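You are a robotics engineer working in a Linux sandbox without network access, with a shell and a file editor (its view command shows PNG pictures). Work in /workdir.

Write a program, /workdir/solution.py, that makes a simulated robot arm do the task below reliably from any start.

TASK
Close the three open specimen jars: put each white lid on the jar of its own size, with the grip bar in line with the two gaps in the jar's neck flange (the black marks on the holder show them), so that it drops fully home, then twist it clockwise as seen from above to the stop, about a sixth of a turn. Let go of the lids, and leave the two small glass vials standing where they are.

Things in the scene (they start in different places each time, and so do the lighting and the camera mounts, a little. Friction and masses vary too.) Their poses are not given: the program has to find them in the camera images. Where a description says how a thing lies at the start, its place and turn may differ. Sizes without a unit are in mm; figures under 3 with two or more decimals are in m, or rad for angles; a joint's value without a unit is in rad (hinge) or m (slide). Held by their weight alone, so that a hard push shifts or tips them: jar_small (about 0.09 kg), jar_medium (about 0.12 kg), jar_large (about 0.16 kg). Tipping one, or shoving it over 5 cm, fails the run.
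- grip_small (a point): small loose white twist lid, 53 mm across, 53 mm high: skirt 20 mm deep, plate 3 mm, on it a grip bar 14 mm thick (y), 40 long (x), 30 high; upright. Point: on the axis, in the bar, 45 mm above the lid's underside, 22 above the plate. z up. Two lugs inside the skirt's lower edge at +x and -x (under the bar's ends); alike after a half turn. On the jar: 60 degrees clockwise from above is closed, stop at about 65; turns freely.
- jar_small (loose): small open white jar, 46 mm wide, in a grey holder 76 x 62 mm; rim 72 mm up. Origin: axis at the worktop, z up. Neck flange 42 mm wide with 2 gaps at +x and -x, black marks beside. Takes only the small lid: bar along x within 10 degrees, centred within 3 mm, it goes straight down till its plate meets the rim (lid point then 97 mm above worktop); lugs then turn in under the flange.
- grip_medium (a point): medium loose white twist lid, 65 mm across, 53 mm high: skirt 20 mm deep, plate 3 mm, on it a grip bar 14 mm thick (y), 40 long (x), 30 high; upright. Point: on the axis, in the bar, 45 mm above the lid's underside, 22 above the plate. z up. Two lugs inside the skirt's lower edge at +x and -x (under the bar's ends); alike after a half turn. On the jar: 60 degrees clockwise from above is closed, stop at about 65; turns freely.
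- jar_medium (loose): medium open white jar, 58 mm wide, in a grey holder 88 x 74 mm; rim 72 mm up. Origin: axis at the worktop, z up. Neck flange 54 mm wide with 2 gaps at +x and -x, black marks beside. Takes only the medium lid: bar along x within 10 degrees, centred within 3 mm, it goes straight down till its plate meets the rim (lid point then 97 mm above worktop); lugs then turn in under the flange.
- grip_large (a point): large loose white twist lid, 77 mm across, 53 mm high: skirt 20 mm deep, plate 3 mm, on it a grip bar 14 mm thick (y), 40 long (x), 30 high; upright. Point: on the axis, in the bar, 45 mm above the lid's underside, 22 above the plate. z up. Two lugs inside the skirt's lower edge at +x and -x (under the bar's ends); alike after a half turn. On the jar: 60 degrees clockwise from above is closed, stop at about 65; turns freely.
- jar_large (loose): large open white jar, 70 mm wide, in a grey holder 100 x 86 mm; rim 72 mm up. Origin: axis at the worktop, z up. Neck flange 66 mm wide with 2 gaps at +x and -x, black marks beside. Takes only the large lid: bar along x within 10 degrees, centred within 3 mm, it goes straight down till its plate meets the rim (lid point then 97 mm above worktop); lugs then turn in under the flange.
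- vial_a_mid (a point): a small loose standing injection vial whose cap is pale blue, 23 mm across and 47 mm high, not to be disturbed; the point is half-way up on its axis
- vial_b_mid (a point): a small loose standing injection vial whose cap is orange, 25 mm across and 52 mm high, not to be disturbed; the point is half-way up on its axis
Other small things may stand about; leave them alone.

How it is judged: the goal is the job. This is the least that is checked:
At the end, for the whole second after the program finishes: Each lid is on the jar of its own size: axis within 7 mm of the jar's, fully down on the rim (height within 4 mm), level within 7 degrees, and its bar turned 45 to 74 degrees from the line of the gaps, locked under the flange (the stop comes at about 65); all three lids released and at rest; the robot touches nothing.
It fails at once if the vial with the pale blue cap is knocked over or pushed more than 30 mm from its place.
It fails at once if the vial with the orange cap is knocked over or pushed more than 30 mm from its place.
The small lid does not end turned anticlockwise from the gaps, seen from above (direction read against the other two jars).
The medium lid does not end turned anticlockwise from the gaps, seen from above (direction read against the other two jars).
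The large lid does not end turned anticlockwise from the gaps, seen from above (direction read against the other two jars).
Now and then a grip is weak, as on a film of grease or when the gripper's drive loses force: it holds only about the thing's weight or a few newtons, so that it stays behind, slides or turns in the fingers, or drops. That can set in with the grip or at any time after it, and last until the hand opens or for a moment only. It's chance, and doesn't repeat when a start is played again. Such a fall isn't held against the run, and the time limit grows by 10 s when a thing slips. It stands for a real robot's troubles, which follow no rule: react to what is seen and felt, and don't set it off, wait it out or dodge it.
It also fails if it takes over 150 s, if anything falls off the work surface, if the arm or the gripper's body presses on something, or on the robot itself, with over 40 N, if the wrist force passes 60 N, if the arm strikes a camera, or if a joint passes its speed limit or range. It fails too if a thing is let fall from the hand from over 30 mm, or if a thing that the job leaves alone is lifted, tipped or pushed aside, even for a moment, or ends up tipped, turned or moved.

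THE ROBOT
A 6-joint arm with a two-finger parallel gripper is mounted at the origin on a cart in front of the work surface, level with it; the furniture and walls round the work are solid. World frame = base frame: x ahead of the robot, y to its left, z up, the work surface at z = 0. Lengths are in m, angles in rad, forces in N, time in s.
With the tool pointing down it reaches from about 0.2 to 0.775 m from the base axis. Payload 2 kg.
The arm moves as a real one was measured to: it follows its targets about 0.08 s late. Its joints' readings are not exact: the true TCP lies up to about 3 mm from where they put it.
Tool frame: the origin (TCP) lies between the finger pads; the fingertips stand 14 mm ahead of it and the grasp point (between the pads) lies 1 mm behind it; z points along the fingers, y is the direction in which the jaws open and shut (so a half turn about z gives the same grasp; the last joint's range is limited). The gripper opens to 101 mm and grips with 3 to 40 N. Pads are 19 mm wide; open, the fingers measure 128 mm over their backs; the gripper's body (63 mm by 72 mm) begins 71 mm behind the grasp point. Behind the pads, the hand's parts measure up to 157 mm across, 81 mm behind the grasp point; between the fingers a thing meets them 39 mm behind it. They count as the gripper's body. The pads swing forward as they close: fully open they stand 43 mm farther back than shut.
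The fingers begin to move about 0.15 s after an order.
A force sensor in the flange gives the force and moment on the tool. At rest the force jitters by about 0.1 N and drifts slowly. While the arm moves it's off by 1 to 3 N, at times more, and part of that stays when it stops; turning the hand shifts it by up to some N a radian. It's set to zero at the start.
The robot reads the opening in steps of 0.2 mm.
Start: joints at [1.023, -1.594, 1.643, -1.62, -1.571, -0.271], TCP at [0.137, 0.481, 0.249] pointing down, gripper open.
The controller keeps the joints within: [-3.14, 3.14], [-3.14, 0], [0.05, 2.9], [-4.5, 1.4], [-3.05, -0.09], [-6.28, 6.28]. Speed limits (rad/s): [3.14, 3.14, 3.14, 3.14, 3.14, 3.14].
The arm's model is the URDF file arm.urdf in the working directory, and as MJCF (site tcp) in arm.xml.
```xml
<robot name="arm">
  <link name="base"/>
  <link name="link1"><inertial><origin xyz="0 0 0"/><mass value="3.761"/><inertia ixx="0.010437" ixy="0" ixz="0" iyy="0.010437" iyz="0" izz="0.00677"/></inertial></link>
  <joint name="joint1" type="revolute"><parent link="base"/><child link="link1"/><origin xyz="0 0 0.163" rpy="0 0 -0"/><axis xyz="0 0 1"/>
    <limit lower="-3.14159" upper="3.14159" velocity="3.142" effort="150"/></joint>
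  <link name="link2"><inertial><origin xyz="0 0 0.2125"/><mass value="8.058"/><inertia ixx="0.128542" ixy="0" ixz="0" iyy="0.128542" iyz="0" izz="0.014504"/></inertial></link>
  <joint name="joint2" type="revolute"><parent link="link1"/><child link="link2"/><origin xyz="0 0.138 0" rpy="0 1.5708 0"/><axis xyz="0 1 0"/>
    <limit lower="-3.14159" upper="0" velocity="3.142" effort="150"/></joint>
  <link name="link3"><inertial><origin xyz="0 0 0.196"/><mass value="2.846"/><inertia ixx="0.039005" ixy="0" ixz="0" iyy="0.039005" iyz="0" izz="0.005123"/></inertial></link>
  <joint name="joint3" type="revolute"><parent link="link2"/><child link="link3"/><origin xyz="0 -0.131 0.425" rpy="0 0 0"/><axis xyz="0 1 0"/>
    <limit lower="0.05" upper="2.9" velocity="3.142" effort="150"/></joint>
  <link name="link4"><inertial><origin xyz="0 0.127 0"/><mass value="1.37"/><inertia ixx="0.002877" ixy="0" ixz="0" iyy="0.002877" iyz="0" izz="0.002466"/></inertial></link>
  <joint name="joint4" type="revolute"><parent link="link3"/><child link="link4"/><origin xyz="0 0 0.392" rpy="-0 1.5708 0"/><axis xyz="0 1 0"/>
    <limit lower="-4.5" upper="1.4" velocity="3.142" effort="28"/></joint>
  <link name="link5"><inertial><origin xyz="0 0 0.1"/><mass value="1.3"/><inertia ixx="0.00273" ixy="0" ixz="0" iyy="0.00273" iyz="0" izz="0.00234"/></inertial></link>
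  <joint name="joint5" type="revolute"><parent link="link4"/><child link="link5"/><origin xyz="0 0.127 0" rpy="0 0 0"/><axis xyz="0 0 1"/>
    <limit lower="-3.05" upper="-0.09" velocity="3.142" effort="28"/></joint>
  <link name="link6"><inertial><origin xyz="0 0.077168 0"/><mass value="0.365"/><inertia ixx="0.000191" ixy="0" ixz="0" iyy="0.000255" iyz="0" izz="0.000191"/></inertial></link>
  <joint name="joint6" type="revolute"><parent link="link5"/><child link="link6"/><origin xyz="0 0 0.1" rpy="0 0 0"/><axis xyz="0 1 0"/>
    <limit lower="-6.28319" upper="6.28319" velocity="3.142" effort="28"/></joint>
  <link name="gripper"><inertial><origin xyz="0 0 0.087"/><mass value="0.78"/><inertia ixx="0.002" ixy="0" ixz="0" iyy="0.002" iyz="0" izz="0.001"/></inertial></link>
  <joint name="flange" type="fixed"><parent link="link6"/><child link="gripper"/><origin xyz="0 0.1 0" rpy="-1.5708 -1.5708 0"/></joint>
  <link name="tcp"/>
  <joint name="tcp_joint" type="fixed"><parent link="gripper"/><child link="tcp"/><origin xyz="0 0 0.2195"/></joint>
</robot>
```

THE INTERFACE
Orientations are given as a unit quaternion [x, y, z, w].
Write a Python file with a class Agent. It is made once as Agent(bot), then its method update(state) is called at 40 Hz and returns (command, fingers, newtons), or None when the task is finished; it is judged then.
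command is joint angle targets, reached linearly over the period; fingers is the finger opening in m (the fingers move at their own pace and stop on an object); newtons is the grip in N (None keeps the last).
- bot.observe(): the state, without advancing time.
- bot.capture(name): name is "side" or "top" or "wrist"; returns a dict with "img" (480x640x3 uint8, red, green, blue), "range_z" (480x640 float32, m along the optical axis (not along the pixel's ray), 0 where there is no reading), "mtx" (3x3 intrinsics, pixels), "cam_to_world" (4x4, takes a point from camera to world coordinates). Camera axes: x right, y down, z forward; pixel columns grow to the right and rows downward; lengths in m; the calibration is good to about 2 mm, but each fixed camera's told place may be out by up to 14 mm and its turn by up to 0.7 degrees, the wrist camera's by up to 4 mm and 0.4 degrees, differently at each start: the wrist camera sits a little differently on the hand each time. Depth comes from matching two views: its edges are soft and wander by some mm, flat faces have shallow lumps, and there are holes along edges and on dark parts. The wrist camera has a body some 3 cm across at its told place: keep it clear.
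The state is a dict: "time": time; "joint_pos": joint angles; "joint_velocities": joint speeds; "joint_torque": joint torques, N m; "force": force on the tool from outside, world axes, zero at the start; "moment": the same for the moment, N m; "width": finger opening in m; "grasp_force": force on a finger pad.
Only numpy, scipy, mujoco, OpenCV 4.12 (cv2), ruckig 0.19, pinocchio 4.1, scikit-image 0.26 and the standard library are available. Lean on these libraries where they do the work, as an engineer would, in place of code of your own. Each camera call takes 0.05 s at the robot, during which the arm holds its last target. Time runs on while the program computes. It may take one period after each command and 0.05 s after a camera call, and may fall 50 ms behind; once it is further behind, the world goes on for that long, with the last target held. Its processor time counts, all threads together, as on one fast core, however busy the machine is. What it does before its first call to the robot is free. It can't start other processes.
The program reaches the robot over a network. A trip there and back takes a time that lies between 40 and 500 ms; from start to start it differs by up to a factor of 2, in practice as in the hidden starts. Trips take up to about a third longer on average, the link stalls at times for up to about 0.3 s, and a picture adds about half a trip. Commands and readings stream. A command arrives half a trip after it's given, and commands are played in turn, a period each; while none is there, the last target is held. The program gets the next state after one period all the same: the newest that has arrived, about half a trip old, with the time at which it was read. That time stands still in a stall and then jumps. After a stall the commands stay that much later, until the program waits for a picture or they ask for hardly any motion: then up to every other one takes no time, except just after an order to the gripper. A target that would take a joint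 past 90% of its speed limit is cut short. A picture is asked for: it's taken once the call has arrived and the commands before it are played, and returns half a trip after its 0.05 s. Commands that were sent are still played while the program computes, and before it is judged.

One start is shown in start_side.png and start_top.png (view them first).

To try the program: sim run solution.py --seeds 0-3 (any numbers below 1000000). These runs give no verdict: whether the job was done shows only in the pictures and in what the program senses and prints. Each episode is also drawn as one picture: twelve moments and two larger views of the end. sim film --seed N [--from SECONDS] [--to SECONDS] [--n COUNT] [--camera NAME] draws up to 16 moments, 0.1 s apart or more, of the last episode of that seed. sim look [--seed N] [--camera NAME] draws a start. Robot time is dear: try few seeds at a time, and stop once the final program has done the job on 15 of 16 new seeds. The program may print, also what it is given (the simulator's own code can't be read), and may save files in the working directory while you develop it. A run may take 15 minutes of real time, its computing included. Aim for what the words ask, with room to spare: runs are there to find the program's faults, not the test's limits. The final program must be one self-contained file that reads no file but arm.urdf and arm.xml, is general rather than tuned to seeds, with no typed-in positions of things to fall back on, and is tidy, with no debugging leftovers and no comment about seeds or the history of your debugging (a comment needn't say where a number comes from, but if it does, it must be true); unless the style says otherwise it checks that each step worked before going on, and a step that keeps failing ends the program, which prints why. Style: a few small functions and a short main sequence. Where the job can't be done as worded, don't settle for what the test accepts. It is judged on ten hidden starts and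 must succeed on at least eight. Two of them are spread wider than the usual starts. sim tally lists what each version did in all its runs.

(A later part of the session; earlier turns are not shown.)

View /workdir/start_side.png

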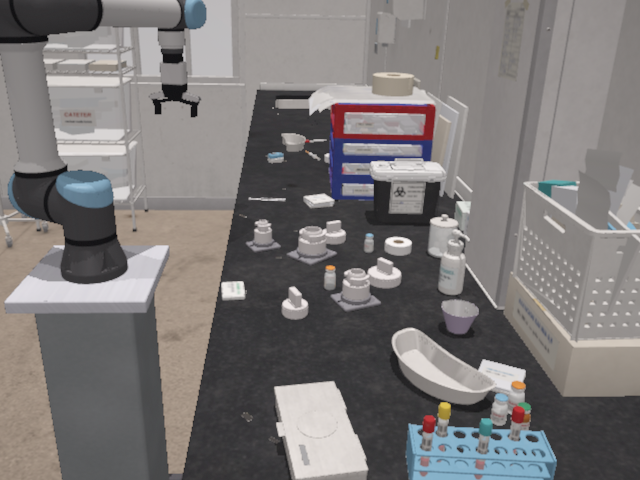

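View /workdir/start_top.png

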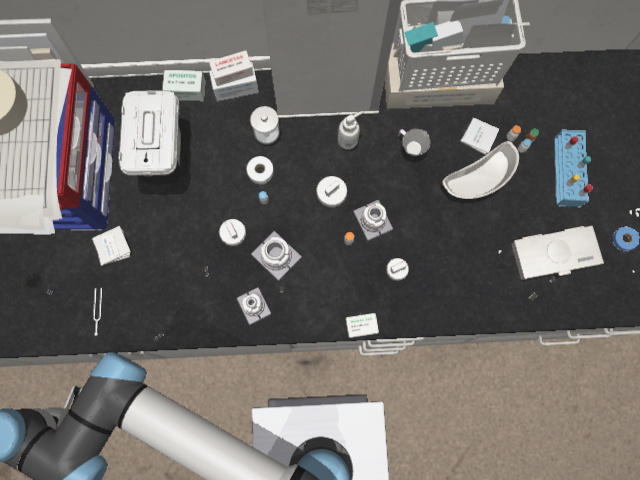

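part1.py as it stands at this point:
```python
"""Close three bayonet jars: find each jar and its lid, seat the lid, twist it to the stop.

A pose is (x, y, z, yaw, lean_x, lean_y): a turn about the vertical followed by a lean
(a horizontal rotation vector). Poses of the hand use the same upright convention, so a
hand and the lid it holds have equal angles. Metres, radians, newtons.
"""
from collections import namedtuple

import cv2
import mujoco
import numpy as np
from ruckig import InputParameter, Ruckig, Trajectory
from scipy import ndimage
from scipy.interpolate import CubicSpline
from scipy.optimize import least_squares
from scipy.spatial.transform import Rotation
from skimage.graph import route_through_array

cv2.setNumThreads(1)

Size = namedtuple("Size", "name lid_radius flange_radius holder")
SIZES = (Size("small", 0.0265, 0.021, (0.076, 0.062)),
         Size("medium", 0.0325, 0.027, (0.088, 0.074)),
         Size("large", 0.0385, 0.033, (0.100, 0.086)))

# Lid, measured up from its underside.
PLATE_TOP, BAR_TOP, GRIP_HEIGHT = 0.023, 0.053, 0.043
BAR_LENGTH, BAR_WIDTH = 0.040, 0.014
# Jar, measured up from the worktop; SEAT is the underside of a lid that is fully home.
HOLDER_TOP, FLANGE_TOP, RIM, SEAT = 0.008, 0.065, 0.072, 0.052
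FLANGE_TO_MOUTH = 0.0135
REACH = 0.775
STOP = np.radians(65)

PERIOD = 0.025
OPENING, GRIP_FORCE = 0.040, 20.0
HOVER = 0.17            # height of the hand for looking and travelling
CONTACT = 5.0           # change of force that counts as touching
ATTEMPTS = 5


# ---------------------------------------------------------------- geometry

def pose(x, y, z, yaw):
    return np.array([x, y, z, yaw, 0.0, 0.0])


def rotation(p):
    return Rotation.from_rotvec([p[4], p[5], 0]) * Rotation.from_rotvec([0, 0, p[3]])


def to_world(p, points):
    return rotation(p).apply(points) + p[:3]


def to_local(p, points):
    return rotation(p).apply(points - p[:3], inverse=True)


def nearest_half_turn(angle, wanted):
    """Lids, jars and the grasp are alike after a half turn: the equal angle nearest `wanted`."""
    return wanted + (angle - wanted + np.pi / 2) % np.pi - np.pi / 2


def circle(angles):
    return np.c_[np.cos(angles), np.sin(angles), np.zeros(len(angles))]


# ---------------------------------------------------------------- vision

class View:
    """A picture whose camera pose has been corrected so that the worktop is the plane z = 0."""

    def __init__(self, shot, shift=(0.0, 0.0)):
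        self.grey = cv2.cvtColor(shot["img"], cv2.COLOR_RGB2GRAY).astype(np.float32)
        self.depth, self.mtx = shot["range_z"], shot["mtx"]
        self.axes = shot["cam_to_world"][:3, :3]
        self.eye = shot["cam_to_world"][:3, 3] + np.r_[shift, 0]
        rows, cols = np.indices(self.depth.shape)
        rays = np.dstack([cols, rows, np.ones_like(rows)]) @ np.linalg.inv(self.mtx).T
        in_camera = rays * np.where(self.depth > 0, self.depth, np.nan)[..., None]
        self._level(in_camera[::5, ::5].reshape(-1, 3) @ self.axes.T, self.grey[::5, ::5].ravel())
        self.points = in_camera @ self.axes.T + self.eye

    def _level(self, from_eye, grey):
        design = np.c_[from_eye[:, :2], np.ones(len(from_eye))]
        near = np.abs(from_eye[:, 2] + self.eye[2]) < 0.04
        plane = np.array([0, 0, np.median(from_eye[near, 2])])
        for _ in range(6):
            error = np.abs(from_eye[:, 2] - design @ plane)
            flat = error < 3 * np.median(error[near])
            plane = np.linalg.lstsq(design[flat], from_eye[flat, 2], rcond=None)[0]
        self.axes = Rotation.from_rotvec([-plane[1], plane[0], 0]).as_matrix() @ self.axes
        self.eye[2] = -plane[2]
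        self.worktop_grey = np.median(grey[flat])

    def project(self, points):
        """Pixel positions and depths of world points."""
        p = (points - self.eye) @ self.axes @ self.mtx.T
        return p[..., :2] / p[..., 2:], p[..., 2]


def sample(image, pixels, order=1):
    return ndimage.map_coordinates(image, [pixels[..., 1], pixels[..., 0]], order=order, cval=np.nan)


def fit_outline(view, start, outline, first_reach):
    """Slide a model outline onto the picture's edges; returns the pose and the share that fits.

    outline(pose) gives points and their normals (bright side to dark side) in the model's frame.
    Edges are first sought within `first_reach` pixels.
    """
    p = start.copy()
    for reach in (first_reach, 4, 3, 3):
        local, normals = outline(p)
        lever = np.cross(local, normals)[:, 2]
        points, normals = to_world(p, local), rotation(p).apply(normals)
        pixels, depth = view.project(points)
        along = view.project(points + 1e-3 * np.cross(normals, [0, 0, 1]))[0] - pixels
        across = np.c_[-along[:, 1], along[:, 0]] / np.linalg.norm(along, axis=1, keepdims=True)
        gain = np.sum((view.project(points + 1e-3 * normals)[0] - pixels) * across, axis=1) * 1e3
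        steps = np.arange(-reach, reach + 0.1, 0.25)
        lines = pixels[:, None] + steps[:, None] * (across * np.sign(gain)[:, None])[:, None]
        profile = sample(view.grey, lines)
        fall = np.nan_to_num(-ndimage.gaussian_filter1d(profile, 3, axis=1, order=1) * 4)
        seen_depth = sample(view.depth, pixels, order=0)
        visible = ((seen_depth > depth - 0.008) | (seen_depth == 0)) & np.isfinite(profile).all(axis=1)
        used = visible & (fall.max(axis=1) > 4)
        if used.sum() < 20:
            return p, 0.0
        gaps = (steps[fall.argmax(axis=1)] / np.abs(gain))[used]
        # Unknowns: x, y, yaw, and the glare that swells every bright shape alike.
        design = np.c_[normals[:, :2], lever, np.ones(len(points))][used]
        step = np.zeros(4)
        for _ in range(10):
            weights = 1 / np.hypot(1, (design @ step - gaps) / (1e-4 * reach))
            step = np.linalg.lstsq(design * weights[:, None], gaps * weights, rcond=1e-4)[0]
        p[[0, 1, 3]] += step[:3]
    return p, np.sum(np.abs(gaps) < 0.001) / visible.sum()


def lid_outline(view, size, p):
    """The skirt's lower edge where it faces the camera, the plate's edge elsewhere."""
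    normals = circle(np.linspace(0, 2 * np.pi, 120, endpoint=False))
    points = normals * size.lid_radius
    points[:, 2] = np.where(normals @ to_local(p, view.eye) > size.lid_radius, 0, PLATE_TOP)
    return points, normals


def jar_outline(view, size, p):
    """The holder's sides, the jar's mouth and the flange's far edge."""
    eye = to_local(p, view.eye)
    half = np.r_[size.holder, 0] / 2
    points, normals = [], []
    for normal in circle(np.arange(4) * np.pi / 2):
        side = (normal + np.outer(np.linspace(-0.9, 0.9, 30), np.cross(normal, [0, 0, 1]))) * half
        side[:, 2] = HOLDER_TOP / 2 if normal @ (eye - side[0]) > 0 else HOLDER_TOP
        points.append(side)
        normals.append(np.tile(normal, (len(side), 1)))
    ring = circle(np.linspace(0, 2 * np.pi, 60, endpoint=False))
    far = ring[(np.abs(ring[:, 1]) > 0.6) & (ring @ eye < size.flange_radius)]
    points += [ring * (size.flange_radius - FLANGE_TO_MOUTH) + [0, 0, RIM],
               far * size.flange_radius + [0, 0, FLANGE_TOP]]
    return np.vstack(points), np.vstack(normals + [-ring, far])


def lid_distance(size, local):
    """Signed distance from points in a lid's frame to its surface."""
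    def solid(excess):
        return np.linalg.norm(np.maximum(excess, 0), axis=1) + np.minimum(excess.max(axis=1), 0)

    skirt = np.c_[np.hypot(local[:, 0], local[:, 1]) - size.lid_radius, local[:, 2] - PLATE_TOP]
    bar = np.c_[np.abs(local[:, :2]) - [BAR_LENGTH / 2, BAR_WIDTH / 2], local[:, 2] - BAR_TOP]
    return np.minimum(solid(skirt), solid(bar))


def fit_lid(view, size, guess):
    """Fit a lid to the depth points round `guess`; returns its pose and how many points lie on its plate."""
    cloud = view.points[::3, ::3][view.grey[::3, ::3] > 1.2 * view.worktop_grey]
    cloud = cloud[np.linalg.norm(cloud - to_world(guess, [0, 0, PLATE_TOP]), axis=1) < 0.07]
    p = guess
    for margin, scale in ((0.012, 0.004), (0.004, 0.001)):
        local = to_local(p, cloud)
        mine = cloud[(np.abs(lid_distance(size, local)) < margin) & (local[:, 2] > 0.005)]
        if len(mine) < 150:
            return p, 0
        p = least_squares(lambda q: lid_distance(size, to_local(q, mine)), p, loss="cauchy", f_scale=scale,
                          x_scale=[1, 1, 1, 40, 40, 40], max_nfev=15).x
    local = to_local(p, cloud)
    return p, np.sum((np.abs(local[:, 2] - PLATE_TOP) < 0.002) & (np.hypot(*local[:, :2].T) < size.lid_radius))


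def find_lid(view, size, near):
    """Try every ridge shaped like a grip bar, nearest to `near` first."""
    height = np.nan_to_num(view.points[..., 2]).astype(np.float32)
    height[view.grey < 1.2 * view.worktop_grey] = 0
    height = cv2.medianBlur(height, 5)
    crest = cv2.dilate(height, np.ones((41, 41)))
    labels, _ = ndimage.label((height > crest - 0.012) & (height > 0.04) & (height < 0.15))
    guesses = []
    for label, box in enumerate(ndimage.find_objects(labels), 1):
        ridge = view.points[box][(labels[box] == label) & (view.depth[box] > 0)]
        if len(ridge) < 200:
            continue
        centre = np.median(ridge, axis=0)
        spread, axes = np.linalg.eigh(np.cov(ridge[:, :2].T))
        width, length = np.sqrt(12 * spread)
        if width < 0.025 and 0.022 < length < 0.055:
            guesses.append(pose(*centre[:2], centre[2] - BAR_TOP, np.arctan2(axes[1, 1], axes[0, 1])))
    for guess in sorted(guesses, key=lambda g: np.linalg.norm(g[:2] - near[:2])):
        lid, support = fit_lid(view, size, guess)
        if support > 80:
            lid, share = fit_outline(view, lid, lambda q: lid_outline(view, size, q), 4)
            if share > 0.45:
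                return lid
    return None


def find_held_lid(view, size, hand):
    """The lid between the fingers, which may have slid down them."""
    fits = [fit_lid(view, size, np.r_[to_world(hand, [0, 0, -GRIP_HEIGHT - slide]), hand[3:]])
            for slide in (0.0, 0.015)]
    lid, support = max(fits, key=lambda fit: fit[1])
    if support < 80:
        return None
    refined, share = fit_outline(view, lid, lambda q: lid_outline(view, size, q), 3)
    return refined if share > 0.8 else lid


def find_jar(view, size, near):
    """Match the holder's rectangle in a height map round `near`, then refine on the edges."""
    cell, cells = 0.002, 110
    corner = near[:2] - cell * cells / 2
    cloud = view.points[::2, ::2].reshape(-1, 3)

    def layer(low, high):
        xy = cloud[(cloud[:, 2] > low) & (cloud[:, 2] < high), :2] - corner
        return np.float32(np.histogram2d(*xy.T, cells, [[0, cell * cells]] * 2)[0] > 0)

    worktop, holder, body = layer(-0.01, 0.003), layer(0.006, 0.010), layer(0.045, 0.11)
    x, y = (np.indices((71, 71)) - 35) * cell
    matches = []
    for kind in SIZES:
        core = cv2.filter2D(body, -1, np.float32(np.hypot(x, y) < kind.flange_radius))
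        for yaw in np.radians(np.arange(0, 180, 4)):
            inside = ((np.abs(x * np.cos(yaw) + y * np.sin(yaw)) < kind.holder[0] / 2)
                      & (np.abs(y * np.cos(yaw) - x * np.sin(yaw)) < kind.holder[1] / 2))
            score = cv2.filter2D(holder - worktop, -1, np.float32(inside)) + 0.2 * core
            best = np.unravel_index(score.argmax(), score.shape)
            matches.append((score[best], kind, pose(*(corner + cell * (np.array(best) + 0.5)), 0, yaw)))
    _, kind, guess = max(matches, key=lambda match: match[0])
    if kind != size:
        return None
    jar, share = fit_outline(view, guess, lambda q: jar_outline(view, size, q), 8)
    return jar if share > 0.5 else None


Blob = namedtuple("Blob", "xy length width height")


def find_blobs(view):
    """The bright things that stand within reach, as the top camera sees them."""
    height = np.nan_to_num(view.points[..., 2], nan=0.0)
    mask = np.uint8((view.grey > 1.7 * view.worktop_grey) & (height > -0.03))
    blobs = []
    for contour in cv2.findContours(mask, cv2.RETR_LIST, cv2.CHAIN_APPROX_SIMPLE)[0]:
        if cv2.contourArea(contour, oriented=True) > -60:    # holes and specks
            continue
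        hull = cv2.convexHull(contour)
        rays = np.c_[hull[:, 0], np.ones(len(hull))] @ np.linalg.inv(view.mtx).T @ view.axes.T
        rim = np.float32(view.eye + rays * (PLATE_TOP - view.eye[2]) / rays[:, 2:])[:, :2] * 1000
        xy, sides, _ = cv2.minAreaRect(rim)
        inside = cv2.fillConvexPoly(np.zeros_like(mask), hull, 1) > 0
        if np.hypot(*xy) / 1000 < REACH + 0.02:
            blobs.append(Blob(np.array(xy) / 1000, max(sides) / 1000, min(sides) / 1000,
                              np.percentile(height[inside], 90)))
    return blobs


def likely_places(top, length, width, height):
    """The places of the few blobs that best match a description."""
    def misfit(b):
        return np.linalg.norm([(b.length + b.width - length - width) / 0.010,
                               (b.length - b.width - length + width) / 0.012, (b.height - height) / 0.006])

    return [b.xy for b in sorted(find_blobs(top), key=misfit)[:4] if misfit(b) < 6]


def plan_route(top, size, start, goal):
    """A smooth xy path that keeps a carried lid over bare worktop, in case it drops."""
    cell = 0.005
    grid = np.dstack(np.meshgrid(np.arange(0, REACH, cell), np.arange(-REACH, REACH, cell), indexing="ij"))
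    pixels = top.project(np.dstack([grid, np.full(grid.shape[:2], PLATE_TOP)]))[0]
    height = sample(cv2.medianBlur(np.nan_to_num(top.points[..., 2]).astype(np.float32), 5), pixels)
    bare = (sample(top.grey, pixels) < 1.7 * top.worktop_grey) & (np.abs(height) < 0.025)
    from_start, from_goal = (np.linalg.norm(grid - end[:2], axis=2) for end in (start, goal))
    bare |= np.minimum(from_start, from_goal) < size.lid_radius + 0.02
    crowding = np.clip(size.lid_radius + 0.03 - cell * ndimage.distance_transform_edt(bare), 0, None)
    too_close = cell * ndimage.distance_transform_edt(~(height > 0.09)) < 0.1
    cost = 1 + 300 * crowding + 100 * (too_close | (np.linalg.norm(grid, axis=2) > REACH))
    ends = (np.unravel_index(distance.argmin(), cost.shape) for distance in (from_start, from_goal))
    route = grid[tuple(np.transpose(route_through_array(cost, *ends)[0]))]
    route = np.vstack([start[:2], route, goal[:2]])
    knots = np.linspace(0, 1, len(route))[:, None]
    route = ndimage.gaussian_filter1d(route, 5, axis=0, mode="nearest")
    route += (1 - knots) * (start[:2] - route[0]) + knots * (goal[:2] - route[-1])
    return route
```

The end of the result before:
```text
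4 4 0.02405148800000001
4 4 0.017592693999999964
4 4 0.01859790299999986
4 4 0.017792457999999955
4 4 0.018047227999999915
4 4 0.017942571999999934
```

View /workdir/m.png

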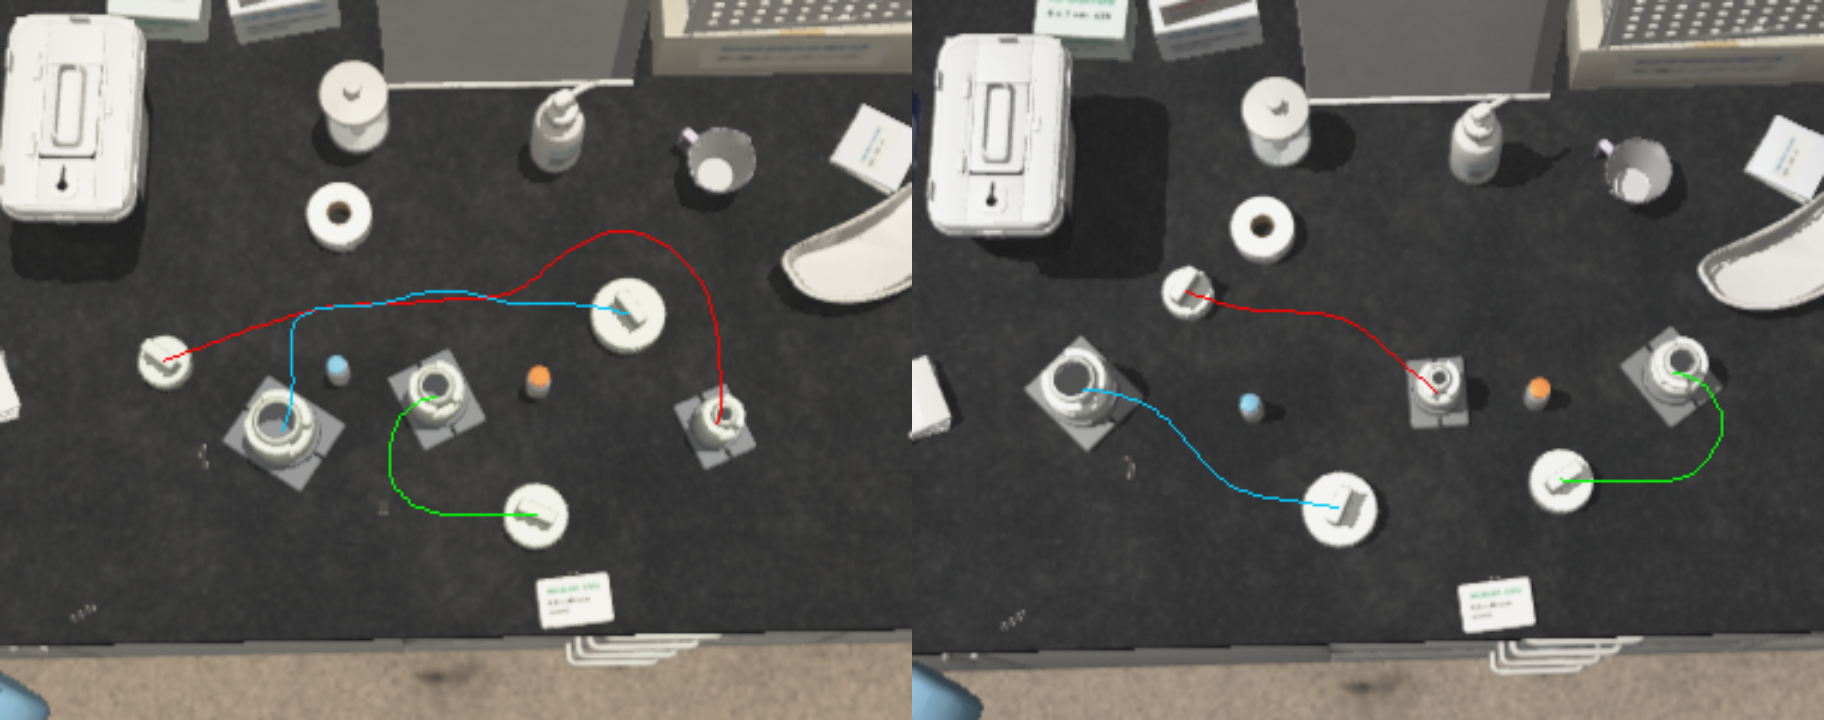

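```bash
cd /workdir; python3 - <<'E'
s=open('part1.py').read()
s=s.replace("    bare |= np.minimum(from_start, from_goal) < size.lid_radius + 0.02\n","    bare |= (from_start < size.lid_radius + 0.02) | (from_goal < np.hypot(*size.holder) / 2 + 0.01)\n")
open('part1.py','w').write(s)
E
mkdir -p old; mv d/r_* old; cat part1.py part2.py hook.py > dev.py; time sim run dev.py --seeds 2-7
```

```text
seed 2: ran (84.53 s, 1.18 s of it while the program computed)
  peaks (forces smoothed over 0.04 s; joint_speed as a share of its limit): {'wrist_N': 16.56, 'joint_speed': 0.52}
  printed:
    small lid: the rim was not felt under the lid
    small jar closed, lid turned 63 degrees
    medium jar closed, lid turned 65 degrees
    large jar closed, lid turned 65 degrees
    d/r_38524a69.pkl
seed 3: ran (80.32 s, 1.02 s of it while the program computed)
  peaks (forces smoothed over 0.04 s; joint_speed as a share of its limit): {'wrist_N': 14.4, 'joint_speed': 0.58}
  printed:
    small jar closed, lid turned 65 degrees
    medium jar closed, lid turned 67 degrees
    large jar closed, lid turned 65 degrees
    d/r_0c666574.pkl
seed 4: ran (85.68 s, 0.88 s of it while the program computed)
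  peaks (forces smoothed over 0.04 s; joint_speed as a share of its limit): {'wrist_N': 13.78, 'joint_speed': 0.5}
  printed:
    small jar closed, lid turned 63 degrees
    medium jar closed, lid turned 63 degrees
    large jar closed, lid turned 65 degrees
    d/r_e674c280.pkl
seed 5: ran (91.23 s, 0.89 s of it while the program computed)
  peaks (forces smoothed over 0.04 s; joint_speed as a share of its limit): {'wrist_N': 12.6, 'joint_speed': 0.64}
  printed:
    small jar closed, lid turned 66 degrees
    medium lid: the lid slipped out of the fingers
    medium jar closed, lid turned 65 degrees
    large jar closed, lid turned 65 degrees
    d/r_d3fd8d58.pkl
seed 6: ran (39.48 s, 0.66 s of it while the program computed)
  peaks (forces smoothed over 0.04 s; joint_speed as a share of its limit): {'wrist_N': 16.47, 'joint_speed': 0.52}
  printed:
    Giving up: the small jar was not found
    d/r_e9b514e2.pkl
seed 7: ran (92.83 s, 1.22 s of it while the program computed)
  peaks (forces smoothed over 0.04 s; joint_speed as a share of its limit): {'wrist_N': 21.64, 'joint_speed': 0.64}
  printed:
    small lid: the lid slipped out of the fingers
    small jar closed, lid turned 63 degrees
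    medium jar closed, lid turned 66 degrees
    large lid: the rim was not felt under the lid
    large jar closed, lid turned 65 degrees
    d/r_98f3d251.pkl
seed 2 drawn, picture: /workdir/pics/film_10_2.png
seed 3 drawn, picture: /workdir/pics/film_10_3.png
seed 4 drawn, picture: /workdir/pics/film_10_4.png
seed 5 drawn, picture: /workdir/pics/film_10_5.png
seed 6 drawn, picture: /workdir/pics/film_10_6.png
seed 7 drawn, picture: /workdir/pics/film_10_7.png
6 run

real	3m56.217s
user	0m0.037s
sys	0m0.004s
```

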